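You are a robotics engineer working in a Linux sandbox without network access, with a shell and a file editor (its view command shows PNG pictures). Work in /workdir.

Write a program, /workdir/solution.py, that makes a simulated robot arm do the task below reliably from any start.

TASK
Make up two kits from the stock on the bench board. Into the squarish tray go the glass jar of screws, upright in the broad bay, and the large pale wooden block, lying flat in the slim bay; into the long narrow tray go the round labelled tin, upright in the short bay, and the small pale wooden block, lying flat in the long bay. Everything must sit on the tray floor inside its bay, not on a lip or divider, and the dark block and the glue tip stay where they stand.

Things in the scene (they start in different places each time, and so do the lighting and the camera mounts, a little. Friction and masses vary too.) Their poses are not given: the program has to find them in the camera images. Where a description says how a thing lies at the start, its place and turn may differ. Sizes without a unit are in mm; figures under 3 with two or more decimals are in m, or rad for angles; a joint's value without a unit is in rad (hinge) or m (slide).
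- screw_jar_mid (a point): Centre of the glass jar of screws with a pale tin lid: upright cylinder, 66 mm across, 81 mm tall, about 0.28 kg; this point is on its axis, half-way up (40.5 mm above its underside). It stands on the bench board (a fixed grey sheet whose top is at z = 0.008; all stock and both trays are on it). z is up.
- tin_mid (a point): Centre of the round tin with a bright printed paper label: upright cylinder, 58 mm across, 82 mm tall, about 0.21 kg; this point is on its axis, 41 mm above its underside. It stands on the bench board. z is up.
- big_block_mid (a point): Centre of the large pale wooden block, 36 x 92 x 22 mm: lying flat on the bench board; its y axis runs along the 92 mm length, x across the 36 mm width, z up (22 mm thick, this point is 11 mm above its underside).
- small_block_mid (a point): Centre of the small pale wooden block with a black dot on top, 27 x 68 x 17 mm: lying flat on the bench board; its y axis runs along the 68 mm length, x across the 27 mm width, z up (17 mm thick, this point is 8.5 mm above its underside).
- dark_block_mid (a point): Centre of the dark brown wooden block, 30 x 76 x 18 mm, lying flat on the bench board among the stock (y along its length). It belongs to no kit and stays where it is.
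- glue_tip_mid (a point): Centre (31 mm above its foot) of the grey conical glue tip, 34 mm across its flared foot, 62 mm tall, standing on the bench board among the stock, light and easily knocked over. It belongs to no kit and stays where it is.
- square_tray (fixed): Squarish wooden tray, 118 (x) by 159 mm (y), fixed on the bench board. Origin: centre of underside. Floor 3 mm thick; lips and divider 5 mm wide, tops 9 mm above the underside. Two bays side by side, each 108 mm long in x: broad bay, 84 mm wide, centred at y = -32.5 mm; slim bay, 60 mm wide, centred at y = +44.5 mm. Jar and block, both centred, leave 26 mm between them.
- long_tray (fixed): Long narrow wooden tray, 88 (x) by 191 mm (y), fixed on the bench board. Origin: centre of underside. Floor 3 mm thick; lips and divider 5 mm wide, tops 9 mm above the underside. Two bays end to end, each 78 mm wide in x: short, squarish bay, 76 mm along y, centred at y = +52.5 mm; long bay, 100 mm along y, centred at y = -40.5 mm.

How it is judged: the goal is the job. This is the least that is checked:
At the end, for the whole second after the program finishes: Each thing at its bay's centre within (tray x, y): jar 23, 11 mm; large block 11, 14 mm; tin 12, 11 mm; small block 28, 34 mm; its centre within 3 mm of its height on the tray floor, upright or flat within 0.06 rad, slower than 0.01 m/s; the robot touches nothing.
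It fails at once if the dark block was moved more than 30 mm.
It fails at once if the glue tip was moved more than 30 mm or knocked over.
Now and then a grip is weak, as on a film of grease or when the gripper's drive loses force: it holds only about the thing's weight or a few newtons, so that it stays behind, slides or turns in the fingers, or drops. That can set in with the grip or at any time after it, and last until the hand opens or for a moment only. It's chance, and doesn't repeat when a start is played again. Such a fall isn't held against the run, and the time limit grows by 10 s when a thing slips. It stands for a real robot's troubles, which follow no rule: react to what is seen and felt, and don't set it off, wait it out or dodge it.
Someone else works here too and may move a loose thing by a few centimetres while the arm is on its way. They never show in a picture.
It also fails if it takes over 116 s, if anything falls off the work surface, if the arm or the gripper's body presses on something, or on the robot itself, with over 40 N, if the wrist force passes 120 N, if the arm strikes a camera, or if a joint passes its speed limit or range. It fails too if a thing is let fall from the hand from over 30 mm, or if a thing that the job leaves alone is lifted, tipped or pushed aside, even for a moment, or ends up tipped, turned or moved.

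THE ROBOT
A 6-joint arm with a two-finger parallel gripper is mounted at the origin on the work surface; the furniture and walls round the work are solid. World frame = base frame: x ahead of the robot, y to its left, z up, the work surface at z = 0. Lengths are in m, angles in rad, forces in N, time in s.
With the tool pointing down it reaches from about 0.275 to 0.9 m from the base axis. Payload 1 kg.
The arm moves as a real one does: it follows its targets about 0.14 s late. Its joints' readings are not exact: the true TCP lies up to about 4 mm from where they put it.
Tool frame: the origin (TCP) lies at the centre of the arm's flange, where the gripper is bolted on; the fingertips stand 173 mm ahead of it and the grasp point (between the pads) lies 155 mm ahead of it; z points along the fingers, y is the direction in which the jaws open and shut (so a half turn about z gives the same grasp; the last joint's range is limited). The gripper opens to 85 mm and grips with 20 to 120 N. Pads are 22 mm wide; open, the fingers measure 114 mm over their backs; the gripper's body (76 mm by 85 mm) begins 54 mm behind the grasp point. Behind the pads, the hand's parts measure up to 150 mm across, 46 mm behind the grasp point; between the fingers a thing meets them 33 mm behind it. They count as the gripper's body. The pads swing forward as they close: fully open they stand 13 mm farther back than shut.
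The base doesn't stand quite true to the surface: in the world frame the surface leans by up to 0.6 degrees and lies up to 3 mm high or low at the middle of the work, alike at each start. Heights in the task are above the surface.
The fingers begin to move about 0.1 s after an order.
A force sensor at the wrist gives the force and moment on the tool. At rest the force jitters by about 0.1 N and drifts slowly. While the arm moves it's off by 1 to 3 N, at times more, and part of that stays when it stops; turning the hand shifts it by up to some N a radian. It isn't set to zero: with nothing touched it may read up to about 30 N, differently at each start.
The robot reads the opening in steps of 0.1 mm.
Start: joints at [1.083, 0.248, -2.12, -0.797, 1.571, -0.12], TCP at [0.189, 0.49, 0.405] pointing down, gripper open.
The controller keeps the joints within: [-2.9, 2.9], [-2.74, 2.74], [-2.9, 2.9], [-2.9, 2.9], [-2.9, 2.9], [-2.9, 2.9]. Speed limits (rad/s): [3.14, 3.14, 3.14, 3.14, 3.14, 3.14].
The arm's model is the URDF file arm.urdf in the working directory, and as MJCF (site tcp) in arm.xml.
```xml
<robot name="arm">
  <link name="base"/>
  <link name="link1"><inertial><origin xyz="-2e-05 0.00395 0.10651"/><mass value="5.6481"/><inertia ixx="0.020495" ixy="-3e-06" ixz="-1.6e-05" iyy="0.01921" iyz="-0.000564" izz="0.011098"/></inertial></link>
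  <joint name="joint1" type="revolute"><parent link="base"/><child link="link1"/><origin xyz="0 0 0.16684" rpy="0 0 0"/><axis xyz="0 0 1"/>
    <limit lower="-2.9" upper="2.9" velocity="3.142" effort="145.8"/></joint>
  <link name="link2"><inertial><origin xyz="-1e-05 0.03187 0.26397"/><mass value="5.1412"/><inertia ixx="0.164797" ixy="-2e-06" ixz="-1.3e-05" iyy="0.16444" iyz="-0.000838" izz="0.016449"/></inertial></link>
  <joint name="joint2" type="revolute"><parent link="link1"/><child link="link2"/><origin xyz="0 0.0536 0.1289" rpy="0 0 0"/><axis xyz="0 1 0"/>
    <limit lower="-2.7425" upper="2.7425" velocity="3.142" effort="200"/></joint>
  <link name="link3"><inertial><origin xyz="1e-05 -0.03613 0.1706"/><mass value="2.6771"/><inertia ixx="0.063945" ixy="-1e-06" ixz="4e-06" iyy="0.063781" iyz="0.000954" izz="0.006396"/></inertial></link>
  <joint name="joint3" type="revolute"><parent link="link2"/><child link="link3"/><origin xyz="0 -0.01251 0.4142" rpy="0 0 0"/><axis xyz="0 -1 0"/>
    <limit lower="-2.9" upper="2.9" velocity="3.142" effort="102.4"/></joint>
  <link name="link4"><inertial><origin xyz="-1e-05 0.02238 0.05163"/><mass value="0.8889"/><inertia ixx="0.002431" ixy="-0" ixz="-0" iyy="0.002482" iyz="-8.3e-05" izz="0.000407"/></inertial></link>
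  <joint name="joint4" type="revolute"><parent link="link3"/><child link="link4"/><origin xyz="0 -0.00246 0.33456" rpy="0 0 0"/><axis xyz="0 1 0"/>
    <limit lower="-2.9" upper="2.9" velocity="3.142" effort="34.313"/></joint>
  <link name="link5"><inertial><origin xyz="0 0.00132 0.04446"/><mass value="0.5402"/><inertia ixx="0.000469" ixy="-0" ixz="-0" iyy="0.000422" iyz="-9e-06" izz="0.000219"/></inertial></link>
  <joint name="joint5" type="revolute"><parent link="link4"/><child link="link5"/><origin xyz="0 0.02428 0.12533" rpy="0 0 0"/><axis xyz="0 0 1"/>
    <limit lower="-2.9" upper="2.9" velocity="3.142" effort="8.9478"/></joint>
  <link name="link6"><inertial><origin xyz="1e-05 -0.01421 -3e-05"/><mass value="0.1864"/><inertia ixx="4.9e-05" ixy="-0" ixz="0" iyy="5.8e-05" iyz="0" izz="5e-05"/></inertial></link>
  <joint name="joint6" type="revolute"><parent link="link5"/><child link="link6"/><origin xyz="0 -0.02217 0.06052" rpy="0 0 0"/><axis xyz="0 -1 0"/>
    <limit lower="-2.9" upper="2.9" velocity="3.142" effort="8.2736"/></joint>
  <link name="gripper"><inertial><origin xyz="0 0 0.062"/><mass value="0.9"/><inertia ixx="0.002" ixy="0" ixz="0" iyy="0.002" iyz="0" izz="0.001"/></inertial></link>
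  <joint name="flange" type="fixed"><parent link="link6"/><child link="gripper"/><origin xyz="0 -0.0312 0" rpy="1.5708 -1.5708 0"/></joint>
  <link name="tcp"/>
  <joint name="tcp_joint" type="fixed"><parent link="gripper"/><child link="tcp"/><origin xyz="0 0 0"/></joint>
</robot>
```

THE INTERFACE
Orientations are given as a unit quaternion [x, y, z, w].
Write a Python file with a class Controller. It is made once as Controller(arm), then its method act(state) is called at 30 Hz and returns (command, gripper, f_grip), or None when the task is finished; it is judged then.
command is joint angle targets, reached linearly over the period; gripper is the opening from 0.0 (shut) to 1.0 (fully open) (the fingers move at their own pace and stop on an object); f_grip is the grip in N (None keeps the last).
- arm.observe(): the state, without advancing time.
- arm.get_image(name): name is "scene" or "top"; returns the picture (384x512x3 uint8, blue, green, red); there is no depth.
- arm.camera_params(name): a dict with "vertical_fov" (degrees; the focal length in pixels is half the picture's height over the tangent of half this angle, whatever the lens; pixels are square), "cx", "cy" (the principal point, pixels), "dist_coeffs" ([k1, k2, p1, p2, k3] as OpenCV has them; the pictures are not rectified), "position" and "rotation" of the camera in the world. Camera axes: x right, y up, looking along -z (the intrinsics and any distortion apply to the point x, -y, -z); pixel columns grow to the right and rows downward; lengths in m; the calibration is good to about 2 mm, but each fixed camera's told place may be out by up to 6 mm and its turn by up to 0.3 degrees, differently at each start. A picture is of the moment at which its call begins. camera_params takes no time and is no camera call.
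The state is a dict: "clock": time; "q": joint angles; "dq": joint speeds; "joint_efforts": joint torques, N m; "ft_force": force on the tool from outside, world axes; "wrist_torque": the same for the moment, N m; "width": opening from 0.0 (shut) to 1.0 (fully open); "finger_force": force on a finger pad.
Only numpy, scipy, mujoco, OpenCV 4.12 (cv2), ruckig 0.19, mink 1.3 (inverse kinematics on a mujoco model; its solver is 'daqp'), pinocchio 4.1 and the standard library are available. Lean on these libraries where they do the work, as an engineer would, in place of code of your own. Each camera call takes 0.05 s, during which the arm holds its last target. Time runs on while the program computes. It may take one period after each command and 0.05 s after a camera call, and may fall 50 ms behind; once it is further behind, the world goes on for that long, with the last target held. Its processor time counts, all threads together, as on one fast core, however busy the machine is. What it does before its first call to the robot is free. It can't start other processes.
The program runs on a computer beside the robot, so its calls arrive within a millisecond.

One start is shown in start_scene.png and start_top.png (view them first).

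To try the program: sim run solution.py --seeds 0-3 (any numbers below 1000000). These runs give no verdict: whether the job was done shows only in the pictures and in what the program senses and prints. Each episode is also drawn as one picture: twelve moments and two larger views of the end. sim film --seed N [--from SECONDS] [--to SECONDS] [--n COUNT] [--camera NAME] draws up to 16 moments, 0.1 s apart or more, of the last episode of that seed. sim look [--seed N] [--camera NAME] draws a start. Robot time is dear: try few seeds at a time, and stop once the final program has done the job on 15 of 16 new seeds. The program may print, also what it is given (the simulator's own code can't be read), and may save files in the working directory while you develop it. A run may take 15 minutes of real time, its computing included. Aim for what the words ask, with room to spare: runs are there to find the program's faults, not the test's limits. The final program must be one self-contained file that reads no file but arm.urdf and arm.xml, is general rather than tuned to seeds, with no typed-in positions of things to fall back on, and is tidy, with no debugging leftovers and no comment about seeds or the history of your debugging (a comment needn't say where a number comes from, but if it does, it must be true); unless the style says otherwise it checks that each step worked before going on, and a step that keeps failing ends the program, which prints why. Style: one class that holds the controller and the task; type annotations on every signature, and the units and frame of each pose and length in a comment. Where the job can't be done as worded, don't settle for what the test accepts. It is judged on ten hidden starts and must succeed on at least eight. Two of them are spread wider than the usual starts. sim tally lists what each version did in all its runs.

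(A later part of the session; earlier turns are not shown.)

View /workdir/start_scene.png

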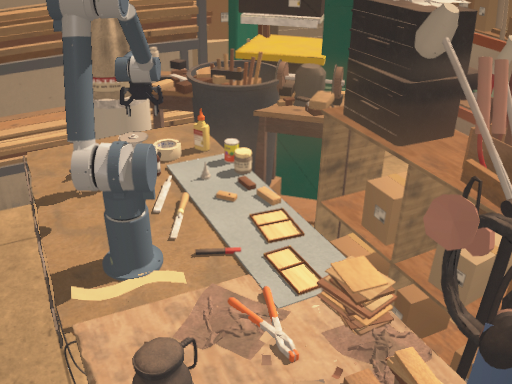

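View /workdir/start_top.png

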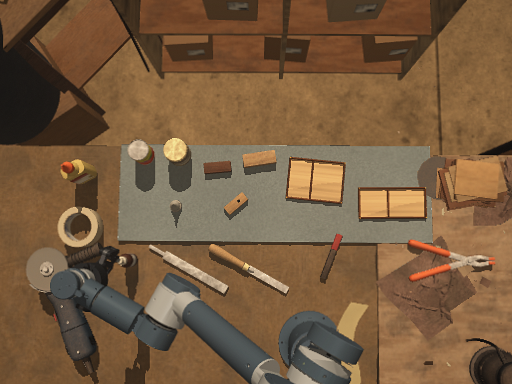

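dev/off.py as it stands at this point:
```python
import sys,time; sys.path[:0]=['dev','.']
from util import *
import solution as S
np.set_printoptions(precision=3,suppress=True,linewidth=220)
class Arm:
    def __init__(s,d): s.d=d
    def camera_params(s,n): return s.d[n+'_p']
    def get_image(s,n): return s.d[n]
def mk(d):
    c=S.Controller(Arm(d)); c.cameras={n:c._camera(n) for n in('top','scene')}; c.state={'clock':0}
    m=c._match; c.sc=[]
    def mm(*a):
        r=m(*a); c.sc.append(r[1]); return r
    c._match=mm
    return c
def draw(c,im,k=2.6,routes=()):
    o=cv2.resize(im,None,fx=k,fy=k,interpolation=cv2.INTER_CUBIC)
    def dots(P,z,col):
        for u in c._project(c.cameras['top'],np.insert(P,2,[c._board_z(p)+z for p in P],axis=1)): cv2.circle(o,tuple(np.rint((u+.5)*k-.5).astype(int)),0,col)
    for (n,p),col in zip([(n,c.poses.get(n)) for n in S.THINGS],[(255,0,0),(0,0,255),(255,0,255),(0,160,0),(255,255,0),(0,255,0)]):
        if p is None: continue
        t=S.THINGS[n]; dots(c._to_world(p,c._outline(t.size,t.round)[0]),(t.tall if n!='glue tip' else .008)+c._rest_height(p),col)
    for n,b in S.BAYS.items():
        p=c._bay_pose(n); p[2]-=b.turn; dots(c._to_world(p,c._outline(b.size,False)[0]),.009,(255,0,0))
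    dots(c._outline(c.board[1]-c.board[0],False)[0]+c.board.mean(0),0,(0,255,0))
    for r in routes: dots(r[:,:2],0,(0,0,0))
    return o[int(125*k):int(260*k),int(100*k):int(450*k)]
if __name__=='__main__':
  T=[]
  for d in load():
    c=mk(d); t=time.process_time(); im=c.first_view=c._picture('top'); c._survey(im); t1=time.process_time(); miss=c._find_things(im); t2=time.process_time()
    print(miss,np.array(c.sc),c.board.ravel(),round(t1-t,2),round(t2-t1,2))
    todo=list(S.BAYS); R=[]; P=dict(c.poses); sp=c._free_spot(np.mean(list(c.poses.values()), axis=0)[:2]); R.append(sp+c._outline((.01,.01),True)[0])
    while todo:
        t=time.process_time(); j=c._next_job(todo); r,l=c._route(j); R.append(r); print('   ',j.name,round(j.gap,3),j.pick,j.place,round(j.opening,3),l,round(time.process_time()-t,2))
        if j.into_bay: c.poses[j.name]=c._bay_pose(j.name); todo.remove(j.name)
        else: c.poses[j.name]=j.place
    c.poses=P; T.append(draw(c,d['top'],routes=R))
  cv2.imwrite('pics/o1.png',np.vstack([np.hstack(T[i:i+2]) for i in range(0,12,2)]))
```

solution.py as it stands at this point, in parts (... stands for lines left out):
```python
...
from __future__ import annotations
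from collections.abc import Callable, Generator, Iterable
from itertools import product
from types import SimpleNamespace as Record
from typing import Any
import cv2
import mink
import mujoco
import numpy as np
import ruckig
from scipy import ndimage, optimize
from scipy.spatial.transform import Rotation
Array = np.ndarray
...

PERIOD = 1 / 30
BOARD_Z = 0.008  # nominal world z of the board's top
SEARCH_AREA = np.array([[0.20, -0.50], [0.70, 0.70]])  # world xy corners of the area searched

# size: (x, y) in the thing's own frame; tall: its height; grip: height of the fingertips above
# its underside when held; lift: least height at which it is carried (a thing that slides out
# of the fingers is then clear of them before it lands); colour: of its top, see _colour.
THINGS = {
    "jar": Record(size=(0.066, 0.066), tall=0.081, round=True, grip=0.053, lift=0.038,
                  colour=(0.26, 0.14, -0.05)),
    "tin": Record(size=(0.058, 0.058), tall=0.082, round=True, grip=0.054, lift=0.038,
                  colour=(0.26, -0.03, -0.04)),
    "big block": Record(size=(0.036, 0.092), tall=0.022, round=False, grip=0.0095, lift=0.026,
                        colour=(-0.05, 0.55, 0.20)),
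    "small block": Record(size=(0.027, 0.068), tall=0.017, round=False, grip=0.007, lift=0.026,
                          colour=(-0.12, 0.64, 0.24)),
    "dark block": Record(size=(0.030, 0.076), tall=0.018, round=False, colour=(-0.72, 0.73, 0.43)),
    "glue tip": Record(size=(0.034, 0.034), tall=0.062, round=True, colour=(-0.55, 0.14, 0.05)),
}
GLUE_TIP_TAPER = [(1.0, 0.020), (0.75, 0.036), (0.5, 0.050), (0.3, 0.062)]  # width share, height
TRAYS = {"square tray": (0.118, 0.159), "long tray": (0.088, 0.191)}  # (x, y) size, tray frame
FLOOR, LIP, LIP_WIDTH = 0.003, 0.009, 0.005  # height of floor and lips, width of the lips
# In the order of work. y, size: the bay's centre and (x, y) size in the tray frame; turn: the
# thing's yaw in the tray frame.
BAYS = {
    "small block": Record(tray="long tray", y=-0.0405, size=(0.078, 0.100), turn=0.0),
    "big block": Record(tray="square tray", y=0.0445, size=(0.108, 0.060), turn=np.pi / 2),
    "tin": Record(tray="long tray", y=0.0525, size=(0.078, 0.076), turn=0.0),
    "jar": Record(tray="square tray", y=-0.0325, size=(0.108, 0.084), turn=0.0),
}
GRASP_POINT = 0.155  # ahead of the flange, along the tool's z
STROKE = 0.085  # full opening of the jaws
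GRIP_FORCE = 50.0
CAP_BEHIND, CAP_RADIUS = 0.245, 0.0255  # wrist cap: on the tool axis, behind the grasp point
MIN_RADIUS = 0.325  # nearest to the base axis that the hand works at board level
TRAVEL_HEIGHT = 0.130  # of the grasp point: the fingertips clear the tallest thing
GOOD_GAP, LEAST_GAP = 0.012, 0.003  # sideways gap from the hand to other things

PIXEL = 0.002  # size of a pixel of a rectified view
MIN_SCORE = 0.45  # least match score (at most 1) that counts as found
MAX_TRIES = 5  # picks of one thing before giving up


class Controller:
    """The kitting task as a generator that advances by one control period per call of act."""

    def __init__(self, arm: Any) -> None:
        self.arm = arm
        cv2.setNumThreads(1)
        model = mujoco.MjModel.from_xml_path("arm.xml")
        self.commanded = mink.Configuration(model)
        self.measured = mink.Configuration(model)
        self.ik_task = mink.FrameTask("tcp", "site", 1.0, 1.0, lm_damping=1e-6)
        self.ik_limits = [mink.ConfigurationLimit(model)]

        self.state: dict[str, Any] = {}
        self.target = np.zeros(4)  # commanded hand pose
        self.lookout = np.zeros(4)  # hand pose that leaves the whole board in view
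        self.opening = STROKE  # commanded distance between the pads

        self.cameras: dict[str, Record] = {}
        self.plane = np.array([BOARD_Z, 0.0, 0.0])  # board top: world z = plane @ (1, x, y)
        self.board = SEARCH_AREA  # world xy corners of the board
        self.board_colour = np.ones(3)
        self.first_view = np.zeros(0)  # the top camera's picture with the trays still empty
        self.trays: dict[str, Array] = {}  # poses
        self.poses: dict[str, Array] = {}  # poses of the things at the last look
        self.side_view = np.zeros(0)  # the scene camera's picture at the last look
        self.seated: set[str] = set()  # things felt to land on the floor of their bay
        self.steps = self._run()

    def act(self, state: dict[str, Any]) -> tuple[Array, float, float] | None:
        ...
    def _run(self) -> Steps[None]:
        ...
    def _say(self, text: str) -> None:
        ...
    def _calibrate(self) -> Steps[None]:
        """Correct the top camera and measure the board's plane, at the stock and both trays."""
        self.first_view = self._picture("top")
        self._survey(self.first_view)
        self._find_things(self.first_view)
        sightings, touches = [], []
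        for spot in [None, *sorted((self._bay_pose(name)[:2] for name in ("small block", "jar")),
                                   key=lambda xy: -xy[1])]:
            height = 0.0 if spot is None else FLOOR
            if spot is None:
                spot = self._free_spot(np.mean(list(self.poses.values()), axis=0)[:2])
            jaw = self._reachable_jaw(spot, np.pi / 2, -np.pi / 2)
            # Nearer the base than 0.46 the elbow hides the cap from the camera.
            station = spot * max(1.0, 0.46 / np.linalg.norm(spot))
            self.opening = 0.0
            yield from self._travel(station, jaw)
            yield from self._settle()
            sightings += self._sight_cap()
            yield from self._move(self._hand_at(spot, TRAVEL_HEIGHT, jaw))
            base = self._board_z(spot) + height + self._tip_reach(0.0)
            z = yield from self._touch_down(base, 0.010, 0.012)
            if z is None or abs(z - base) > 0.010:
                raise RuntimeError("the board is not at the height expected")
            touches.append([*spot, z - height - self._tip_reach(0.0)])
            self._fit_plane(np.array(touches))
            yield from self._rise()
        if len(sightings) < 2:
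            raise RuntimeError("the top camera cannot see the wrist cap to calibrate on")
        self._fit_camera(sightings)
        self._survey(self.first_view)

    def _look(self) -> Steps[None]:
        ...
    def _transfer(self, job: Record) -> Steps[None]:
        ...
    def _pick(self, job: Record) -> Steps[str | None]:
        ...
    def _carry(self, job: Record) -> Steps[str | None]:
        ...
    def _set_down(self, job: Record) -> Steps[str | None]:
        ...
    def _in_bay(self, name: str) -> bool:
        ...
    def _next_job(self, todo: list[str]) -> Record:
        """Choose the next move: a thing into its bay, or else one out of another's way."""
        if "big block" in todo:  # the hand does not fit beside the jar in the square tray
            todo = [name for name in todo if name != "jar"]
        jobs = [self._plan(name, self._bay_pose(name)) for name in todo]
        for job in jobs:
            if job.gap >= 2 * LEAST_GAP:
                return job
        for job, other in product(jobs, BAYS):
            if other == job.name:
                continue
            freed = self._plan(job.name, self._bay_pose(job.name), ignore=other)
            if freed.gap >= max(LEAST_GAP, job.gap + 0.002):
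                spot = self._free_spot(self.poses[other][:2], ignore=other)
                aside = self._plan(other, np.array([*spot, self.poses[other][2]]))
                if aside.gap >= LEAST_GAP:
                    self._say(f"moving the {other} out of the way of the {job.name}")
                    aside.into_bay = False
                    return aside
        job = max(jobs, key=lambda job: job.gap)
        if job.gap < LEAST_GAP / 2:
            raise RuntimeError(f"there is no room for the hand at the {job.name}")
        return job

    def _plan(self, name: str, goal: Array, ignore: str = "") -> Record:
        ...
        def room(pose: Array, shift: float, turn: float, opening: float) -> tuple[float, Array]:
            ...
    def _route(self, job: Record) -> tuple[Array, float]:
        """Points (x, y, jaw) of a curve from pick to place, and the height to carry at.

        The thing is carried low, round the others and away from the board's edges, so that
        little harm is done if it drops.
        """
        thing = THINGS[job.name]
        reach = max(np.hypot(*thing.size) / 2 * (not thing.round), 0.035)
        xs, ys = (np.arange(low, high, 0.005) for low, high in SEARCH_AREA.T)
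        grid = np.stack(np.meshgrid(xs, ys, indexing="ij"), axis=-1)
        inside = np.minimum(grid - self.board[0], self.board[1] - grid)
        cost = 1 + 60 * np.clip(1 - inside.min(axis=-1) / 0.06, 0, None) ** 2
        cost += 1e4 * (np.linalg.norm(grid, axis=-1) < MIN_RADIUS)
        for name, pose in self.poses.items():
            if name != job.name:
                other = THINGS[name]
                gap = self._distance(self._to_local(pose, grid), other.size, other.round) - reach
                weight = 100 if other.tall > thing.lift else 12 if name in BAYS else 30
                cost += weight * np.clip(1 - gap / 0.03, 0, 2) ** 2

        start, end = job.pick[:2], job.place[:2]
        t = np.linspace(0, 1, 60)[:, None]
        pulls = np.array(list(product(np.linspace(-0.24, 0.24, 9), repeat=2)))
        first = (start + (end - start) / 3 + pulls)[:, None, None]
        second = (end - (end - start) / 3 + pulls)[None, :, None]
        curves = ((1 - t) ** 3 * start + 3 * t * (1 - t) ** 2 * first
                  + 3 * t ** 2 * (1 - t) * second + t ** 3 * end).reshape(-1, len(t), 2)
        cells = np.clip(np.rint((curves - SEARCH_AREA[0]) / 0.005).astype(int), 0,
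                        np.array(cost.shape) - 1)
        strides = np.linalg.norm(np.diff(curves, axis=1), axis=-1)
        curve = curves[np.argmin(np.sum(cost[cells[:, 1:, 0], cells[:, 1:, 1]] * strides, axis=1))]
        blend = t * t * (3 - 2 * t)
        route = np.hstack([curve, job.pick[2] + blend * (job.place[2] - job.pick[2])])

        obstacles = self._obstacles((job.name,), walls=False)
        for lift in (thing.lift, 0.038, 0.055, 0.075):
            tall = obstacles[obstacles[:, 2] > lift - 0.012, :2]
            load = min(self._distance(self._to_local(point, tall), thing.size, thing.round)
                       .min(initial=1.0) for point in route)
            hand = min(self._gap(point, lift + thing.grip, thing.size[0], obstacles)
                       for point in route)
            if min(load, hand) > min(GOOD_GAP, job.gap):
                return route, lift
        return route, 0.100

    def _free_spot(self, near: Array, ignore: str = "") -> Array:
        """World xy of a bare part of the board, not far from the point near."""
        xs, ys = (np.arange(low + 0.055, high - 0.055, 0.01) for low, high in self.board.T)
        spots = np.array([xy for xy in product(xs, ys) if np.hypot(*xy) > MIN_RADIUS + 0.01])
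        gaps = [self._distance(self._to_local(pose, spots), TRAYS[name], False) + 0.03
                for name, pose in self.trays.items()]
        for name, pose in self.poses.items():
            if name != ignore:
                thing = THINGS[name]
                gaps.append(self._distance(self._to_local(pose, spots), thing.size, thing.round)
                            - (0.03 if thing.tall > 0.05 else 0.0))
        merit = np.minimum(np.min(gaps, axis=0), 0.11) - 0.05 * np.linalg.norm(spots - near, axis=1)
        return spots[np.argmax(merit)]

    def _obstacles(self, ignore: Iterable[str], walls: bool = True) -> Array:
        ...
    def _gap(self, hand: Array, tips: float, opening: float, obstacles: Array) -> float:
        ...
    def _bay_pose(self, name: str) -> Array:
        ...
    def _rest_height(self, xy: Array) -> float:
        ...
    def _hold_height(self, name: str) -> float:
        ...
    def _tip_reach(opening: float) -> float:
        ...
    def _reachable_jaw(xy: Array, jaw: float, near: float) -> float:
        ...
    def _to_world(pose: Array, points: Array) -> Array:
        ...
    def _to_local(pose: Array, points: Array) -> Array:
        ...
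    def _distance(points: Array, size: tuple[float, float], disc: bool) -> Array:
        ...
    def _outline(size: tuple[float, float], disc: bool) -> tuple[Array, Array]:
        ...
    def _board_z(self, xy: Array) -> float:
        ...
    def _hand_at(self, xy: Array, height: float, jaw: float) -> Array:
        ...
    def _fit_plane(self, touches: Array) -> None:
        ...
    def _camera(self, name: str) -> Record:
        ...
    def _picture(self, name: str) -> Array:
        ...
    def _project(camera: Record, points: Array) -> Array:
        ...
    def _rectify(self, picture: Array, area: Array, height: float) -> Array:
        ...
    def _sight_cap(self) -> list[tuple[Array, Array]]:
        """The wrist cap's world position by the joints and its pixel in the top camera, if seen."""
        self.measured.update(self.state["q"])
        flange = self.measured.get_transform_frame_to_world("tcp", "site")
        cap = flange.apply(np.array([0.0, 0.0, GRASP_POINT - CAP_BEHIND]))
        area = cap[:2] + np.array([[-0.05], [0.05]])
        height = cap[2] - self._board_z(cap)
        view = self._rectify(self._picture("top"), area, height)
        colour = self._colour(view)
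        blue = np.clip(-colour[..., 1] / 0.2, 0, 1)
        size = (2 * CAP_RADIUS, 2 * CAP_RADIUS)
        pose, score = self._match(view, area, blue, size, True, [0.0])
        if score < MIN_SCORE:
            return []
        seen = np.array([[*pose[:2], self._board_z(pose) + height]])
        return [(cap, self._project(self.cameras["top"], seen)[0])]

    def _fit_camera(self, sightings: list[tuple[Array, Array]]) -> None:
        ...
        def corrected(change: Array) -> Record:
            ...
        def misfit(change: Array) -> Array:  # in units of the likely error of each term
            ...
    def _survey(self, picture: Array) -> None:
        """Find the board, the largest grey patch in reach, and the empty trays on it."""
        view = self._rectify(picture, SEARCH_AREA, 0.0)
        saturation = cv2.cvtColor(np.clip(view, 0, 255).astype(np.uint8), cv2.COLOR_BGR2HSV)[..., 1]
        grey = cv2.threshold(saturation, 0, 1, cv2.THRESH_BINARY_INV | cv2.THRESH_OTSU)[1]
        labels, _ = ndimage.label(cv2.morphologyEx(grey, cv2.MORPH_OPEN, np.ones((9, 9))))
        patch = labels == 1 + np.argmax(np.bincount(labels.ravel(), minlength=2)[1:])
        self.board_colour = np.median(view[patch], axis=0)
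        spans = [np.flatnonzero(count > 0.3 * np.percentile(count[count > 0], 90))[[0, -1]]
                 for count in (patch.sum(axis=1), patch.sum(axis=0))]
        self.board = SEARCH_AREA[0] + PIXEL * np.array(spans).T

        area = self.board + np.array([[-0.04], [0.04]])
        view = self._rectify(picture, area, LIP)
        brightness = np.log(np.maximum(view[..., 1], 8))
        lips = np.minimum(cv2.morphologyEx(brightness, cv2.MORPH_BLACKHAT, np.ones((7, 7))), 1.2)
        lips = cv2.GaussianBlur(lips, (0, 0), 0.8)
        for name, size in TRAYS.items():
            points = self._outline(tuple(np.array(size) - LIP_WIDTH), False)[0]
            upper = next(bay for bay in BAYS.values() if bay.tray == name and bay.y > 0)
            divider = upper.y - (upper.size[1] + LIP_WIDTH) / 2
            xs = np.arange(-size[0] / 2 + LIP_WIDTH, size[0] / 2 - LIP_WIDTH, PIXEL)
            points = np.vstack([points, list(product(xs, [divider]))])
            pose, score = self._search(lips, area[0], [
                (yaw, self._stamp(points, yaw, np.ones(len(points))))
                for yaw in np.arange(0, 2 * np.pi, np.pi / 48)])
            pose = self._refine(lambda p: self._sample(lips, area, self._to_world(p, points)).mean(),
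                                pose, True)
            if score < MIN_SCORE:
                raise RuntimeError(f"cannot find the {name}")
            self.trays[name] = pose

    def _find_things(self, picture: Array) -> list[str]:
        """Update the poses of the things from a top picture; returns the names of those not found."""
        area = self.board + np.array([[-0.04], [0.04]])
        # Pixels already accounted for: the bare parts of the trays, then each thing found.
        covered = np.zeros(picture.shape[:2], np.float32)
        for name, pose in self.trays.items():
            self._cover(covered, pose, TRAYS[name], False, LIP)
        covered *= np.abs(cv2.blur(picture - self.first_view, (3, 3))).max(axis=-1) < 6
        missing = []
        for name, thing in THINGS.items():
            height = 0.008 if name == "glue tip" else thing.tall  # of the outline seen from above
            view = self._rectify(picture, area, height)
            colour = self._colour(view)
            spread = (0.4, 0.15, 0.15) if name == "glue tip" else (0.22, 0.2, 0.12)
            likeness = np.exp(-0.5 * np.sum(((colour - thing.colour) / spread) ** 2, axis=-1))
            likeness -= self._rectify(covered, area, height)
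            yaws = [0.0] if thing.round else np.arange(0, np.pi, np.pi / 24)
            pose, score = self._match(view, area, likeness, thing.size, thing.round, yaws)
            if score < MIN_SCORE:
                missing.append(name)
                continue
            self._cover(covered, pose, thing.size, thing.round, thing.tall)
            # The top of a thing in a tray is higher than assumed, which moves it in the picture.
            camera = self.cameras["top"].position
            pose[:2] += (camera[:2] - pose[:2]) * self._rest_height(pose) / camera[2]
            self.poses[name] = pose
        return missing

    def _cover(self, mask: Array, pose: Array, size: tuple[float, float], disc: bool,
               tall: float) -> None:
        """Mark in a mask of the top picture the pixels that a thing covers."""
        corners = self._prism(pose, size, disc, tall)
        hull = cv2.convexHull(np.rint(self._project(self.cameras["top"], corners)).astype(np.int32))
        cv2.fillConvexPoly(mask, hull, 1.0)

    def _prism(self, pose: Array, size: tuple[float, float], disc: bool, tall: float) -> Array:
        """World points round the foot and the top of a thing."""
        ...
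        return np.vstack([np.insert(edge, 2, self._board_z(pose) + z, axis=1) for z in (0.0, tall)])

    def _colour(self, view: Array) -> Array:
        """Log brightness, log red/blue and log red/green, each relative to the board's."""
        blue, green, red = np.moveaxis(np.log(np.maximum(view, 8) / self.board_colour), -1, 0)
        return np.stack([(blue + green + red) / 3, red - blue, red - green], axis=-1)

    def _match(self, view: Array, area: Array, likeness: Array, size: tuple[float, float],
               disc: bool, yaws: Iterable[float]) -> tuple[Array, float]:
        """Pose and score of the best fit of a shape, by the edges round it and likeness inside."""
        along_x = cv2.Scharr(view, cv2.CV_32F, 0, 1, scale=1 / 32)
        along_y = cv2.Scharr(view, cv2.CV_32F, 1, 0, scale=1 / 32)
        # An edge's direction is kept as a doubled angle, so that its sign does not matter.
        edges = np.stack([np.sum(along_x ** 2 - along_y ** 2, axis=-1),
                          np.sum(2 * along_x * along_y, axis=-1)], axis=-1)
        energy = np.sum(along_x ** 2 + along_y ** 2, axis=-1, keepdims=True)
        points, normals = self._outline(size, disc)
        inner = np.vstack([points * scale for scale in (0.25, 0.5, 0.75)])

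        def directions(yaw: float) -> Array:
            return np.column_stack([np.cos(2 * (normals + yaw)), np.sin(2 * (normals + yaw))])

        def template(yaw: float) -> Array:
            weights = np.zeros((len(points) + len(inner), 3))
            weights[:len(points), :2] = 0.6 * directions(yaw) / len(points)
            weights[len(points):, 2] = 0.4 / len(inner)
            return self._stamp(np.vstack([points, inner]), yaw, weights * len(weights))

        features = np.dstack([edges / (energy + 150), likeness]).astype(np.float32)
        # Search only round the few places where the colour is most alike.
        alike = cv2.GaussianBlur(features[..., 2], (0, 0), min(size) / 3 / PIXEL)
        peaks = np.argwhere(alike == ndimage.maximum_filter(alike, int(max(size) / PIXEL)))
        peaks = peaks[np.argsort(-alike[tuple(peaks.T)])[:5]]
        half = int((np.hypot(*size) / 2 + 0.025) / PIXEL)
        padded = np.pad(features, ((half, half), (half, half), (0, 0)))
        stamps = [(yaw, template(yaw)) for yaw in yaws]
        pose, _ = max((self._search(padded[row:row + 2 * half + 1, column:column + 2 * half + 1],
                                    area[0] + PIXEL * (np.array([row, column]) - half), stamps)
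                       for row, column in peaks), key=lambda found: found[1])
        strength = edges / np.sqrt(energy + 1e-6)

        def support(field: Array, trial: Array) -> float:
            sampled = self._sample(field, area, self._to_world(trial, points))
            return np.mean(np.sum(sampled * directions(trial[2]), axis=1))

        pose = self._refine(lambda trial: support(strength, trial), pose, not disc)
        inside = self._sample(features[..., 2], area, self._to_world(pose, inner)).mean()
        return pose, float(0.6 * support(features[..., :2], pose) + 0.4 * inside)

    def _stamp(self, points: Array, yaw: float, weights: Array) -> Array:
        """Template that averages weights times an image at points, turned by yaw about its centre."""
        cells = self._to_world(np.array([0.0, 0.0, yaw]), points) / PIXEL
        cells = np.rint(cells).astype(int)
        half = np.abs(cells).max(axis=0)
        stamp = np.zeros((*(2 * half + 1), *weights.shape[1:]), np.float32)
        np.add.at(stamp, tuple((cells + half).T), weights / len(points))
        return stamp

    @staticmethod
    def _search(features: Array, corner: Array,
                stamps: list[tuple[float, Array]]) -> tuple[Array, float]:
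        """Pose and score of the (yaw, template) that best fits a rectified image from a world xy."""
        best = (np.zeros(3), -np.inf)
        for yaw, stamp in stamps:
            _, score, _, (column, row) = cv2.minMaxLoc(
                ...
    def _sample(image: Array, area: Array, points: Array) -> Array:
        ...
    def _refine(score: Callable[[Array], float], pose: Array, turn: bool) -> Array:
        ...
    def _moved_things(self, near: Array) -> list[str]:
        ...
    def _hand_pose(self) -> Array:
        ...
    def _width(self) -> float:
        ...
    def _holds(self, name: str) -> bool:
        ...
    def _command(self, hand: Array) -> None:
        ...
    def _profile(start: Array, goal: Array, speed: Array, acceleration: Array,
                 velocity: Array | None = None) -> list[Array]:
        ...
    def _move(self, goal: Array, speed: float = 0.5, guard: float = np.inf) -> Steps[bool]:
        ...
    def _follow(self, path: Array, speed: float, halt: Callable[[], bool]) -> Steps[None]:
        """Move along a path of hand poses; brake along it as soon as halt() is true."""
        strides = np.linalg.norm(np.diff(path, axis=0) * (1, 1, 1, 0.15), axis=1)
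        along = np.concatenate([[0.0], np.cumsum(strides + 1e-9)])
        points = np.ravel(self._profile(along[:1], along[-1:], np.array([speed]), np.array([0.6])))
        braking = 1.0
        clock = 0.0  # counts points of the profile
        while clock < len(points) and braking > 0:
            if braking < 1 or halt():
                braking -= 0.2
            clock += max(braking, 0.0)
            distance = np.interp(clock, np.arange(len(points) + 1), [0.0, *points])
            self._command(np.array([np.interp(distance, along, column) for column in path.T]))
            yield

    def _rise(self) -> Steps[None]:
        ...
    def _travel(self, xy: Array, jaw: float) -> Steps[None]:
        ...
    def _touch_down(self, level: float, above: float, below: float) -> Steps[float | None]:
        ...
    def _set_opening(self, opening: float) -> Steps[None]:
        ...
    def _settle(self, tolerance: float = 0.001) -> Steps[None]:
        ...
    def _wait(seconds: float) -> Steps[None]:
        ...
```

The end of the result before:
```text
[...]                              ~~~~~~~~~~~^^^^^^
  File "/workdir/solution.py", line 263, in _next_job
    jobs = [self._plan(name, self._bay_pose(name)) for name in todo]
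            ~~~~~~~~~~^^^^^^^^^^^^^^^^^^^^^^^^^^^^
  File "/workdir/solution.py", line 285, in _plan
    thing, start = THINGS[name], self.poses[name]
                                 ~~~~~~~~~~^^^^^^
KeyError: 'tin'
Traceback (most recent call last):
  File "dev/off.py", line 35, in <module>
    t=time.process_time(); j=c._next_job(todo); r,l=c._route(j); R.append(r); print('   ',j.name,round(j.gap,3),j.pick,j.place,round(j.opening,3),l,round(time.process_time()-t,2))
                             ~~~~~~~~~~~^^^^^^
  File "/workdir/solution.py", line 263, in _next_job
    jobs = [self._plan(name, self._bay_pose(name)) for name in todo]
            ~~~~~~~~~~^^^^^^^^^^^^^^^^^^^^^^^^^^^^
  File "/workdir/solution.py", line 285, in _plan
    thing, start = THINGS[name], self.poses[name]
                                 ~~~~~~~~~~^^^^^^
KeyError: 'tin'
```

```bash
cd /workdir; python - <<'E'
s=open('solution.py').read()
def rep(a,b):
    global s
    assert s.count(a)==1,(s.count(a),a); s=s.replace(a,b)
a=s.index('    def _find_things'); b=s.index('    def _cover(')
s=s[:a]+'''    def _find_things(self, picture: Array) -> list[str]:
        """Update the poses of the things from a top picture; returns the names of those not found."""
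        area = self.board + np.array([[-0.04], [0.04]])
        # Pixels already accounted for: the bare parts of the trays, then each thing found.
        covered = np.zeros(picture.shape[:2], np.float32)
        for name, pose in self.trays.items():
            self._cover(covered, pose, TRAYS[name], False, LIP)
        covered *= np.abs(cv2.blur(picture - self.first_view, (3, 3))).max(axis=-1) < 6
        missing = []
        for name, thing in THINGS.items():
            height = 0.008 if name == "glue tip" else thing.tall  # of the outline seen from above
            view = self._rectify(picture, area, height)
            colour = self._colour(view)
            unlike = (colour - self.colours.get(name, thing.colour)) / thing.spread
            likeness = (np.exp(-0.5 * np.sum(unlike ** 2, axis=-1))
                        - self._rectify(covered, area, height))
            pose, score = self._match(view, area, likeness, thing.size, thing.round,
                                      self.poses.get(name))
            if score < MIN_SCORE:
                missing.append(name)
                continue
            if name in BAYS and name not in self.colours:
                inner = self._to_world(pose, 0.6 * self._outline(thing.size, thing.round)[0])
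                self.colours[name] = np.median(self._sample(colour, area, inner), axis=0)
            # The top of a thing in a tray is higher than assumed, which moves it in the picture.
            camera = self.cameras["top"].position
            pose[:2] += (camera[:2] - pose[:2]) * self._rest_height(pose) / camera[2]
            self._cover(covered, pose, thing.size, thing.round, thing.tall)
            self.poses[name] = pose
        return missing

'''+s[b:]
a=s.index('    def _match'); b=s.index('    def _stamp(')
s=s[:a]+'''    def _match(self, view: Array, area: Array, likeness: Array, size: tuple[float, float],
               disc: bool, guess: Array | None = None) -> tuple[Array, float]:
        """Pose and score of the best fit of a shape, by the edges round it and likeness inside."""
        along_x = cv2.Scharr(view, cv2.CV_32F, 0, 1, scale=1 / 32)
        along_y = cv2.Scharr(view, cv2.CV_32F, 1, 0, scale=1 / 32)
        # An edge's direction is kept as a doubled angle, so that its sign does not matter.
        edges = np.stack([np.sum(along_x ** 2 - along_y ** 2, axis=-1),
                          np.sum(2 * along_x * along_y, axis=-1)], axis=-1)
        energy = np.sum(along_x ** 2 + along_y ** 2, axis=-1, keepdims=True)
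        strength = edges / np.sqrt(energy + 1e-6)
        features = np.dstack([edges / (energy + 150), likeness]).astype(np.float32)
        points, normals = self._outline(size, disc)
        inner = np.vstack([points * scale for scale in (0.25, 0.5, 0.75)])

        def directions(yaw: float) -> Array:
            return np.column_stack([np.cos(2 * (normals + yaw)), np.sin(2 * (normals + yaw))])

        def support(field: Array, pose: Array) -> float:
            sampled = self._sample(field, area, self._to_world(pose, points))
            return np.mean(np.sum(sampled[:, :2] * directions(pose[2]), axis=1))

        def fit(start: Array) -> tuple[Array, float]:
            pose = self._refine(lambda trial: support(strength, trial), start, not disc)
            inside = self._sample(features, area, self._to_world(pose, inner))[:, 2].mean()
            return pose, float(0.6 * support(features, pose) + 0.4 * inside)

        def template(yaw: float) -> Array:
            weights = np.zeros((len(points) + len(inner), 3))
            weights[:len(points), :2] = 0.6 * directions(yaw) / len(points)
            weights[len(points):, 2] = 0.4 / len(inner)
            return self._stamp(np.vstack([points, inner]), yaw, weights)

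        if disc:
            return fit(self._search(features, area[0], [(0.0, template(0.0))])[0])
        if guess is not None and (found := fit(guess))[1] > SURE_SCORE:
            return found
        # Turning the template is slow, so it is done only where the colour is most alike.
        alike = cv2.GaussianBlur(features[..., 2], (0, 0), min(size) / 3 / PIXEL)
        peaks = np.argwhere(alike == ndimage.maximum_filter(alike, int(min(size) / PIXEL)))
        peaks = peaks[np.argsort(-alike[tuple(peaks.T)])[:8]]
        half = int((np.hypot(*size) / 2 + 0.025) / PIXEL)
        padded = np.pad(features, ((half, half), (half, half), (0, 0)))
        stamps = [(yaw, template(yaw)) for yaw in np.arange(0, np.pi, np.pi / 24)]
        best = (np.zeros(3), -np.inf)
        for row, column in peaks:
            window = padded[row:row + 2 * half + 1, column:column + 2 * half + 1]
            corner = area[0] + PIXEL * (np.array([row, column]) - half)
            best = max(best, fit(self._search(window, corner, stamps)[0]), key=lambda f: f[1])
            if best[1] > SURE_SCORE:
                break
        return best

'''+s[b:]
rep("weights / len(points))\n        return stamp","weights)\n        return stamp")
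rep("Template that averages weights","Template that sums weights")
rep("np.ones(len(points))))","np.full(len(points), 1 / len(points))))")
rep("blue, size, True, [0.0])","blue, size, True)")
rep("MIN_SCORE = 0.45  # least match score (at most 1) that counts as found","MIN_SCORE, SURE_SCORE = 0.45, 0.68  # match scores (at most 1): found, and found beyond doubt")
rep('''        self.trays: dict''','''        self.colours: dict[str, Array] = {}  # of the kit things, as first seen in this light
        self.trays: dict''')
rep("colour=(0.26, 0.14, -0.05))","colour=(0.28, 0.12, -0.04), spread=(0.14, 0.22, 0.14))")
rep("colour=(0.26, -0.03, -0.04))","colour=(0.28, -0.02, -0.04), spread=(0.14, 0.22, 0.14))")
rep("colour=(-0.05, 0.55, 0.20))","colour=(-0.05, 0.55, 0.20), spread=(0.25, 0.18, 0.10))")
rep("colour=(-0.12, 0.64, 0.24))","colour=(-0.12, 0.64, 0.24), spread=(0.25, 0.18, 0.10))")
rep(" colour=(-0.72, 0.73, 0.43))","\n                         colour=(-0.72, 0.73, 0.43), spread=(0.3, 0.2, 0.12))")
rep(" colour=(-0.55, 0.14, 0.05))","\n                       colour=(-0.55, 0.14, 0.05), spread=(0.4, 0.15, 0.15))")
rep("colour: of its top, see _colour.","colour, spread: of its top, see _colour.")
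open('solution.py','w').write(s)
E
python dev/off.py | grep '^\['
```

```text
[] [0.743 0.731 0.796 0.762 0.806 0.62 ] [ 0.278 -0.354  0.554  0.542] 0.31 0.6
[] [0.741 0.763 0.775 0.746 0.652 0.595] [ 0.27  -0.346  0.542  0.546] 0.26 0.88
[] [0.819 0.726 0.735 0.505 0.833 0.654] [ 0.278 -0.342  0.552  0.54 ] 0.29 0.72
[] [0.781 0.718 0.64  0.78  0.75  0.755] [ 0.274 -0.348  0.548  0.534] 0.28 0.78
[] [0.57  0.623 0.712 0.722 0.763 0.687] [ 0.268 -0.352  0.542  0.538] 0.26 0.57
[] [0.684 0.656 0.724 0.608 0.787 0.699] [ 0.274 -0.354  0.546  0.538] 0.28 0.7
[] [0.665 0.675 0.712 0.762 0.74  0.841] [ 0.274 -0.358  0.55   0.538] 0.29 0.49
[] [0.787 0.708 0.688 0.713 0.758 0.735] [ 0.276 -0.354  0.55   0.54 ] 0.24 0.62
[] [0.645 0.643 0.764 0.74  0.716 0.653] [ 0.274 -0.358  0.548  0.538] 0.37 0.74
[] [0.76  0.692 0.797 0.755 0.747 0.667] [ 0.274 -0.35   0.548  0.542] 0.25 0.56
[] [0.763 0.706 0.828 0.691 0.636 0.691] [ 0.28  -0.354  0.556  0.54 ] 0.25 0.75
[] [0.627 0.618 0.697 0.709 0.769 0.65 ] [ 0.266 -0.354  0.54   0.538] 0.25 0.6
```

View /workdir/pics/o1.png

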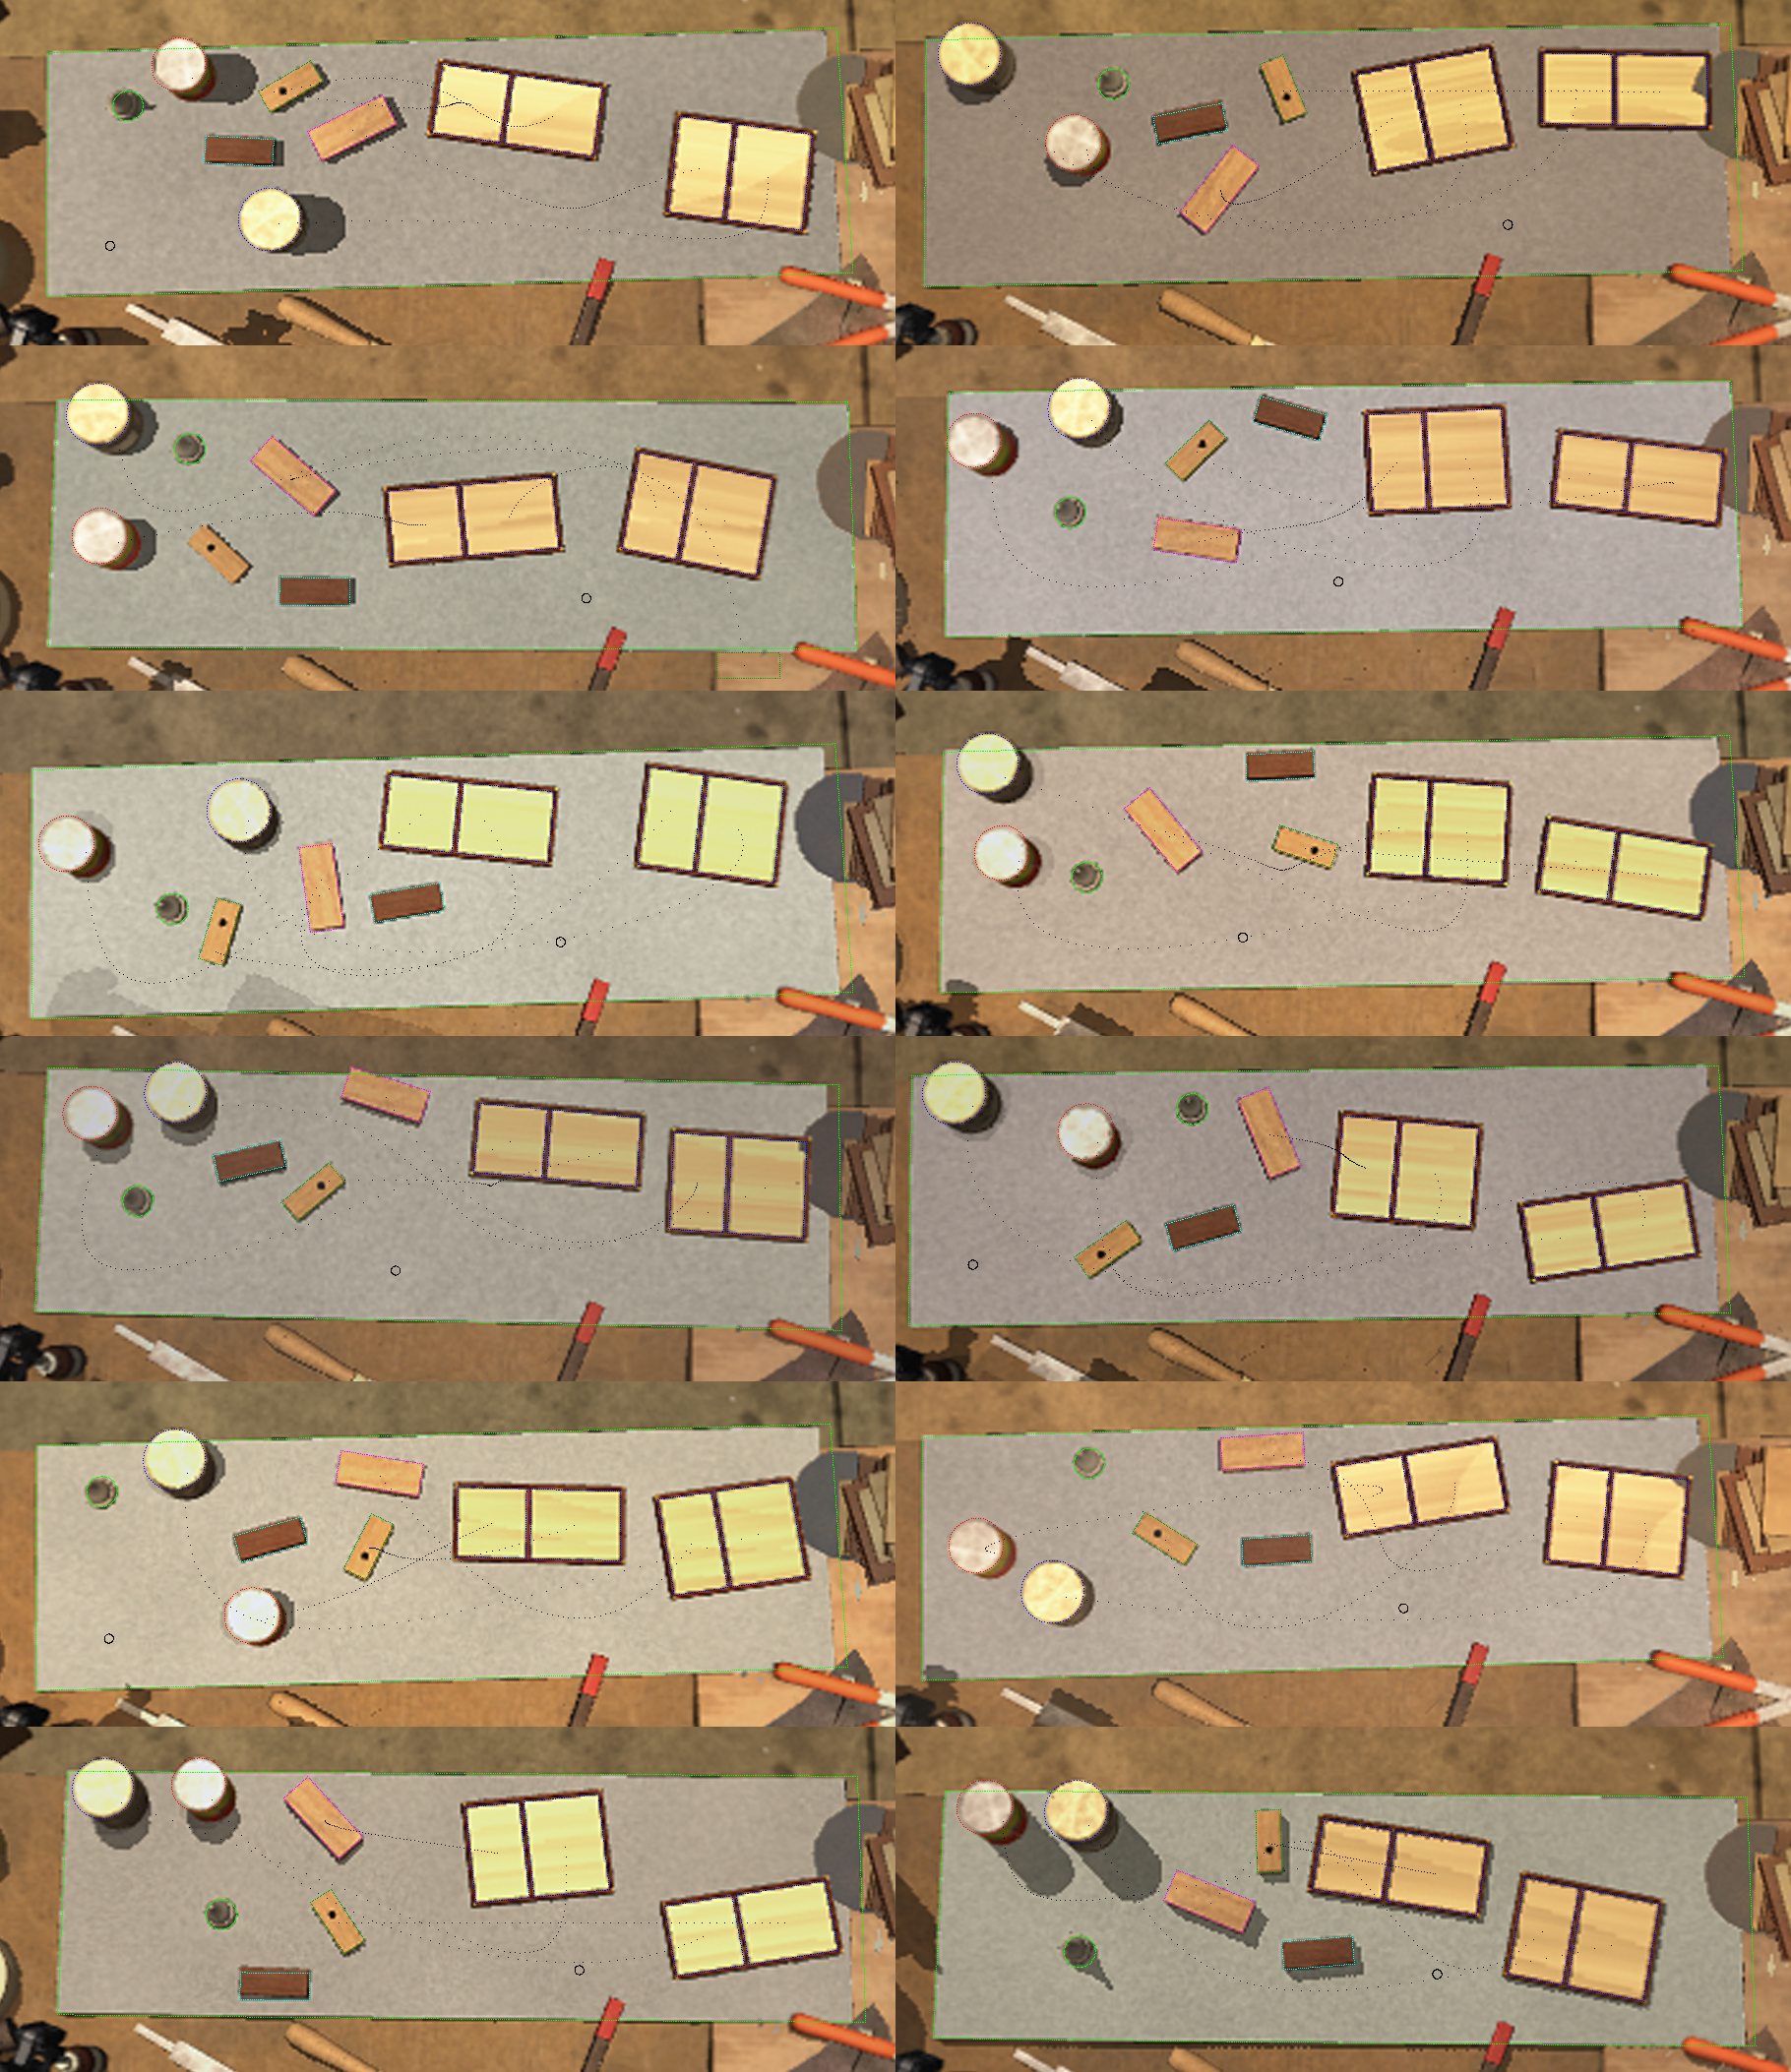

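```bash
cd /workdir; python - <<'E'
s=open('solution.py').read()
def rep(a,b):
    global s
    assert s.count(a)==1,(s.count(a),a); s=s.replace(a,b)
rep('''            likeness = (np.exp(-0.5 * np.sum(unlike ** 2, axis=-1))
                        - self._rectify(covered, area, height))
''','''            likeness = np.zeros(view.shape[:2])
            likeness[on_board] = np.exp(-0.5 * np.sum(unlike[on_board] ** 2, axis=-1))
            likeness -= self._rectify(covered, area, height)
''')
rep('''        # Pixels already accounted for''','''        on_board = (slice(round(0.038 / PIXEL), -round(0.038 / PIXEL)),) * 2
        # Pixels already accounted for''')
rep('''        strides = np.linalg.norm(np.diff(curves, axis=1), axis=-1)
        curve = curves[np.argmin(np.sum(cost[cells[:, 1:, 0], cells[:, 1:, 1]] * strides, axis=1))]
''','''        strides = np.diff(curves @ (1, 1j), axis=1)
        bending = np.sum(np.angle(strides[:, 1:] * strides[:, :-1].conj()) ** 2, axis=1)
        totals = np.sum(cost[cells[:, 1:, 0], cells[:, 1:, 1]] * np.abs(strides), axis=1)
        curve = curves[np.argmin(totals + 0.5 * bending)]
''')
rep('''        along = np.concatenate([[0.0], np.cumsum(strides + 1e-9)])
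''','''        # A stride in a bend counts for more, which keeps the sideways acceleration to 0.8 m/s^2.
        headings = np.diff(path[:, :2] @ (1, 1j))
        turns = np.abs(np.angle(headings * np.r_[headings[0], headings[:-1]].conj()))
        strides = np.maximum(strides, speed * np.sqrt(turns * np.abs(headings) / 0.8))
        along = np.concatenate([[0.0], np.cumsum(strides + 1e-9)])
''')
rep('''self._free_spot(np.mean(list(self.poses.values()), axis=0)[:2])''','''self._free_spot(np.mean(list(self.poses.values()), axis=0)[:2], 0.06)''')
rep("self._free_spot(self.poses[other][:2], ignore=other)","self._free_spot(self.poses[other][:2], 0.11, ignore=other)")
rep('''near: Array, ignore: str = "") -> Array:
        """World xy of a bare part of the board, not far from the point near."""''','''near: Array, room: float, ignore: str = "") -> Array:
        """World xy of a bare part of the board, if possible with room round it, close to near."""''')
rep("np.min(gaps, axis=0), 0.11)","np.min(gaps, axis=0), room)")
rep('''TRAYS[name], False) + 0.03
''','''TRAYS[name], False) * 2
''')
rep("np.arange(low + 0.055, high - 0.055, 0.01)","np.arange(low + 0.045, high - 0.045, 0.01)")
open('solution.py','w').write(s)
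E
sed -i 's/axis=0)\[:2\]); R.app/axis=0)[:2],.06); print("spot",sp); R.app/' dev/off.py; python dev/off.py | grep -v '^  '
cat > dev/tail.py <<'E'


import pickle, time
_Base = Controller
class _Arm:
    def __init__(s, arm, c): s.a, s.c = arm, c
    def camera_params(s, n): return s.a.camera_params(n)
    def get_image(s, n):
        im = s.a.get_image(n); s.c.L['img'].append((s.c.state['clock'], n, im, s.c.target.copy(), s.c.state['q'])); return im
class Controller(_Base):
    def __init__(s, arm):
        s.L = dict(img=[], log=[], look=[], moved=[], say=[], p={n: arm.camera_params(n) for n in ('top', 'scene')})
        np.set_printoptions(precision=3, suppress=True, linewidth=200)
        super().__init__(_Arm(arm, s)); s.sc = []; s.fn = '/workdir/data/r%d.pkl' % (time.time_ns() // 1000000); print(s.fn); s.n = 0
    def _say(s, t): s.L['say'].append((s.state['clock'], t)); super()._say(t); s.save()
    def save(s):
        s.L.update(cameras=s.cameras, plane=s.plane, trays=s.trays, board=s.board, board_colour=s.board_colour, colours=s.colours)
        pickle.dump(s.L, open(s.fn, 'wb'))
    def _match(s, *a):
        r = super()._match(*a); s.sc.append(r[1]); return r
    def _find_things(s, p):
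        s.sc = []; old = dict(s.poses); r = super()._find_things(p)
        s.L['look'].append((len(s.L['img']) - 1, {k: v.copy() for k, v in s.poses.items()}))
        t = ''
        for n in THINGS:
            if n in old and np.linalg.norm(old[n][:2] - s.poses[n][:2]) > .002 and len(s.L['look']) > 2:
                t += f' | {n} moved {(s.poses[n][:2] - old[n][:2]) * 1e3}'
                if n in BAYS:
                    e = s._to_local(s.trays[BAYS[n].tray], s.poses[n][:2]) - (0, BAYS[n].y)
                    if np.abs(e).max() < .04: t += f' bay err {np.round(e * 1e3, 1)} yaw {(s.poses[n][2] - s._bay_pose(n)[2] + np.pi / 2) % np.pi - np.pi / 2:.2f}'
        print(f"{s.state['clock']:5.1f}    look", np.round(s.sc, 2), r, t); return r
    def _fit_camera(s, sg):
        P = np.array([a for a, b in sg]); U = np.array([b for a, b in sg]); e0 = U - s._project(s.cameras['top'], P); p0 = s.cameras['top'].position
        super()._fit_camera(sg); s.L['sight'] = sg
        print('cap', np.round(s.sc[-3:], 2), 'px before', e0.ravel(), 'after', (U - s._project(s.cameras['top'], P)).ravel(), 'dpos', (s.cameras['top'].position - p0) * 1e3, 'plane', s.plane * 1e3)
    def _touch_down(s, level, a, b):
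        z = yield from super()._touch_down(level, a, b)
        print(f"{s.state['clock']:5.1f}    touch", None if z is None else round((z - level) * 1e3, 1), 'w', round(s._width() * 1e3, 1)); return z
    def _moved_things(s, near):
        r = super()._moved_things(near); s.L['moved'].append((len(s.L['img']) - 1, len(s.L['look']) - 1, near, r)); return r
    def act(s, st):
        r = super().act(st); s.L['log'].append((st, s.target.copy(), s._hand_pose(), s.opening)); return r
E
cat > dev/run.sh <<'E'
cd /workdir; cat solution.py dev/tail.py > dev/logged.py; sim run dev/logged.py --seeds $1
E
bash dev/run.sh 0-1
```

```text
[] [0.743 0.731 0.796 0.762 0.806 0.62 ] [ 0.278 -0.354  0.554  0.542] 0.33 0.38
spot [0.383 0.411]
[] [0.741 0.763 0.775 0.746 0.652 0.595] [ 0.27  -0.346  0.542  0.546] 0.33 0.7
spot [0.345 0.139]
[] [0.819 0.726 0.735 0.735 0.833 0.654] [ 0.278 -0.342  0.552  0.54 ] 0.32 0.38
spot [0.503 0.193]
[] [0.781 0.718 0.64  0.78  0.75  0.755] [ 0.274 -0.348  0.548  0.534] 0.32 0.71
spot [0.319 0.337]
[] [0.57  0.623 0.712 0.722 0.763 0.687] [ 0.268 -0.352  0.542  0.538] 0.31 0.37
spot [0.323 0.473]
[] [0.684 0.656 0.724 0.608 0.787 0.699] [ 0.274 -0.354  0.546  0.538] 0.31 0.63
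spot [0.339 0.281]
[] [0.665 0.675 0.712 0.762 0.74  0.841] [ 0.274 -0.358  0.55   0.538] 0.32 0.38
spot [0.359 0.317]
[] [0.787 0.708 0.688 0.713 0.758 0.735] [ 0.276 -0.354  0.55   0.54 ] 0.3 0.37
spot [0.381 0.411]
[] [0.645 0.643 0.764 0.74  0.716 0.653] [ 0.274 -0.358  0.548  0.538] 0.31 0.38
spot [0.389 0.407]
[] [0.76  0.692 0.797 0.755 0.747 0.667] [ 0.274 -0.35   0.548  0.542] 0.28 0.4
spot [0.329 0.255]
[] [0.763 0.706 0.828 0.691 0.636 0.691] [ 0.28  -0.354  0.556  0.54 ] 0.33 0.75
spot [0.395 0.471]
[] [0.627 0.618 0.697 0.709 0.769 0.65 ] [ 0.266 -0.354  0.54   0.538] 0.34 0.4
spot [0.341 0.271]
seed 0: ran (73.45 s, 0.88 s of it while the program computed)
  peaks (forces smoothed over 0.04 s; joint_speed as a share of its limit): {'wrist_N': 12.72, 'joint_speed': 0.63}
  printed:
    /workdir/data/r1799215885381.pkl
      0.0    look [0.82 0.73 0.74 0.73 0.83 0.65] [] 
      5.3    touch 1.0 w 0.0
     10.9    touch -1.8 w 0.0
     16.0    touch -0.6 w 0.0
    cap [0.84 0.82 0.82] px before [ 0.682 -3.084  1.12  -2.313  0.945 -1.477] after [-0.132 -0.322  0.234  0.039 -0.089  0.246] dpos [-2.743  1.181 -2.571] plane [5.789 2.727 8.19 ]
     19.1    look [0.88 0.78 0.82 0.79 0.83 0.67] [] 
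     27.6    touch -0.1 w 25.3
     28.1 s  small block: set down
     30.6    look [0.88 0.78 0.82 0.7  0.83 0.67] []  | small block moved [  38.289 -310.243] bay err [-5.5  7.3] yaw -0.05
     39.2    touch 0.1 w 34.4
     39.6 s  big block: set down
     42.4    look [0.88 0.78 0.68 0.7  0.83 0.67] []  | big block moved [ -27.13  -395.321] bay err [0.1 2.8] yaw -0.08
     51.8    touch 0.2 w 56.5
     52.2 s  tin: set down
     55.8    look [0.88 0.83 0.68 0.7  0.83 0.67] []  | tin moved [  20.93 -335.13] bay err [-1.4  1.3] yaw -0.09
     67.7    touch 0.8 w 63.7
     68.1 s  jar: set down
     71.9    look [0.75 0.83 0.68 0.7  0.83 0.67] []  | jar moved [-103.988 -667.086] bay err [-6.8  4.4] yaw 0.19
     71.9 s  done: both kits are made up
seed 1: ran (87.72 s, 1.45 s of it while the program computed)
  peaks (forces smoothed over 0.04 s; joint_speed as a share of its limit): {'wrist_N': 14.64, 'joint_speed': 0.53}
  printed:
    /workdir/data/r1799215885314.pkl
      0.0    look [0.74 0.76 0.77 0.75 0.65 0.6 ] [] 
      6.0    touch -0.2 w 0.0
     11.4    touch -1.3 w 0.0
     16.5    touch -0.9 w 0.0
    cap [0.87 0.77 0.83] px before [-2.566  0.989 -2.354  1.327 -2.266  1.934] after [-0.077 -0.094 -0.001 -0.08   0.041  0.193] dpos [ 1.548 -3.302 -0.868] plane [ 7.283 -1.2    6.266]
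     19.6    look [0.85 0.86 0.73 0.78 0.66 0.59] [] 
     28.6    touch -0.3 w 25.3
     29.0 s  small block: set down
     32.0    look [0.85 0.86 0.73 0.73 0.73 0.59] []  | small block moved [  -9.28  -407.898] bay err [-1.8  7. ] yaw 0.04
     40.8    touch 0.3 w 34.4
     41.2 s  big block: set down
     43.7    look [0.85 0.86 0.78 0.72 0.73 0.59] []  | big block moved [  83.315 -188.907] bay err [4.9 1.7] yaw -0.01
     54.3    touch 3.2 w 56.4
     54.7 s  tin: it landed 3 mm high
     58.3    look [0.85 0.76 0.78 0.72 0.73 0.59] []  | tin moved [  56.324 -534.355] bay err [-2.1  3.7] yaw 0.03
     66.6    touch 1.0 w 56.5
     67.0 s  tin: set down
     70.7    look [0.85 0.72 0.78 0.72 0.73 0.59] []  | tin moved [-0.574 -4.607] bay err [-2.6 -1. ] yaw 0.03
     82.2    touch -0.8 w 63.8
     82.6 s  jar: set down
     86.1    look [0.65 0.71 0.78 0.73 0.73 0.59] []  | jar moved [ -53.98 -516.65] bay err [-2.8  3.5] yaw -0.18
     86.1 s  done: both kits are made up
seed 0 drawn, picture: /workdir/pics/film_15_0.png
seed 1 drawn, picture: /workdir/pics/film_15_1.png
2 run
```

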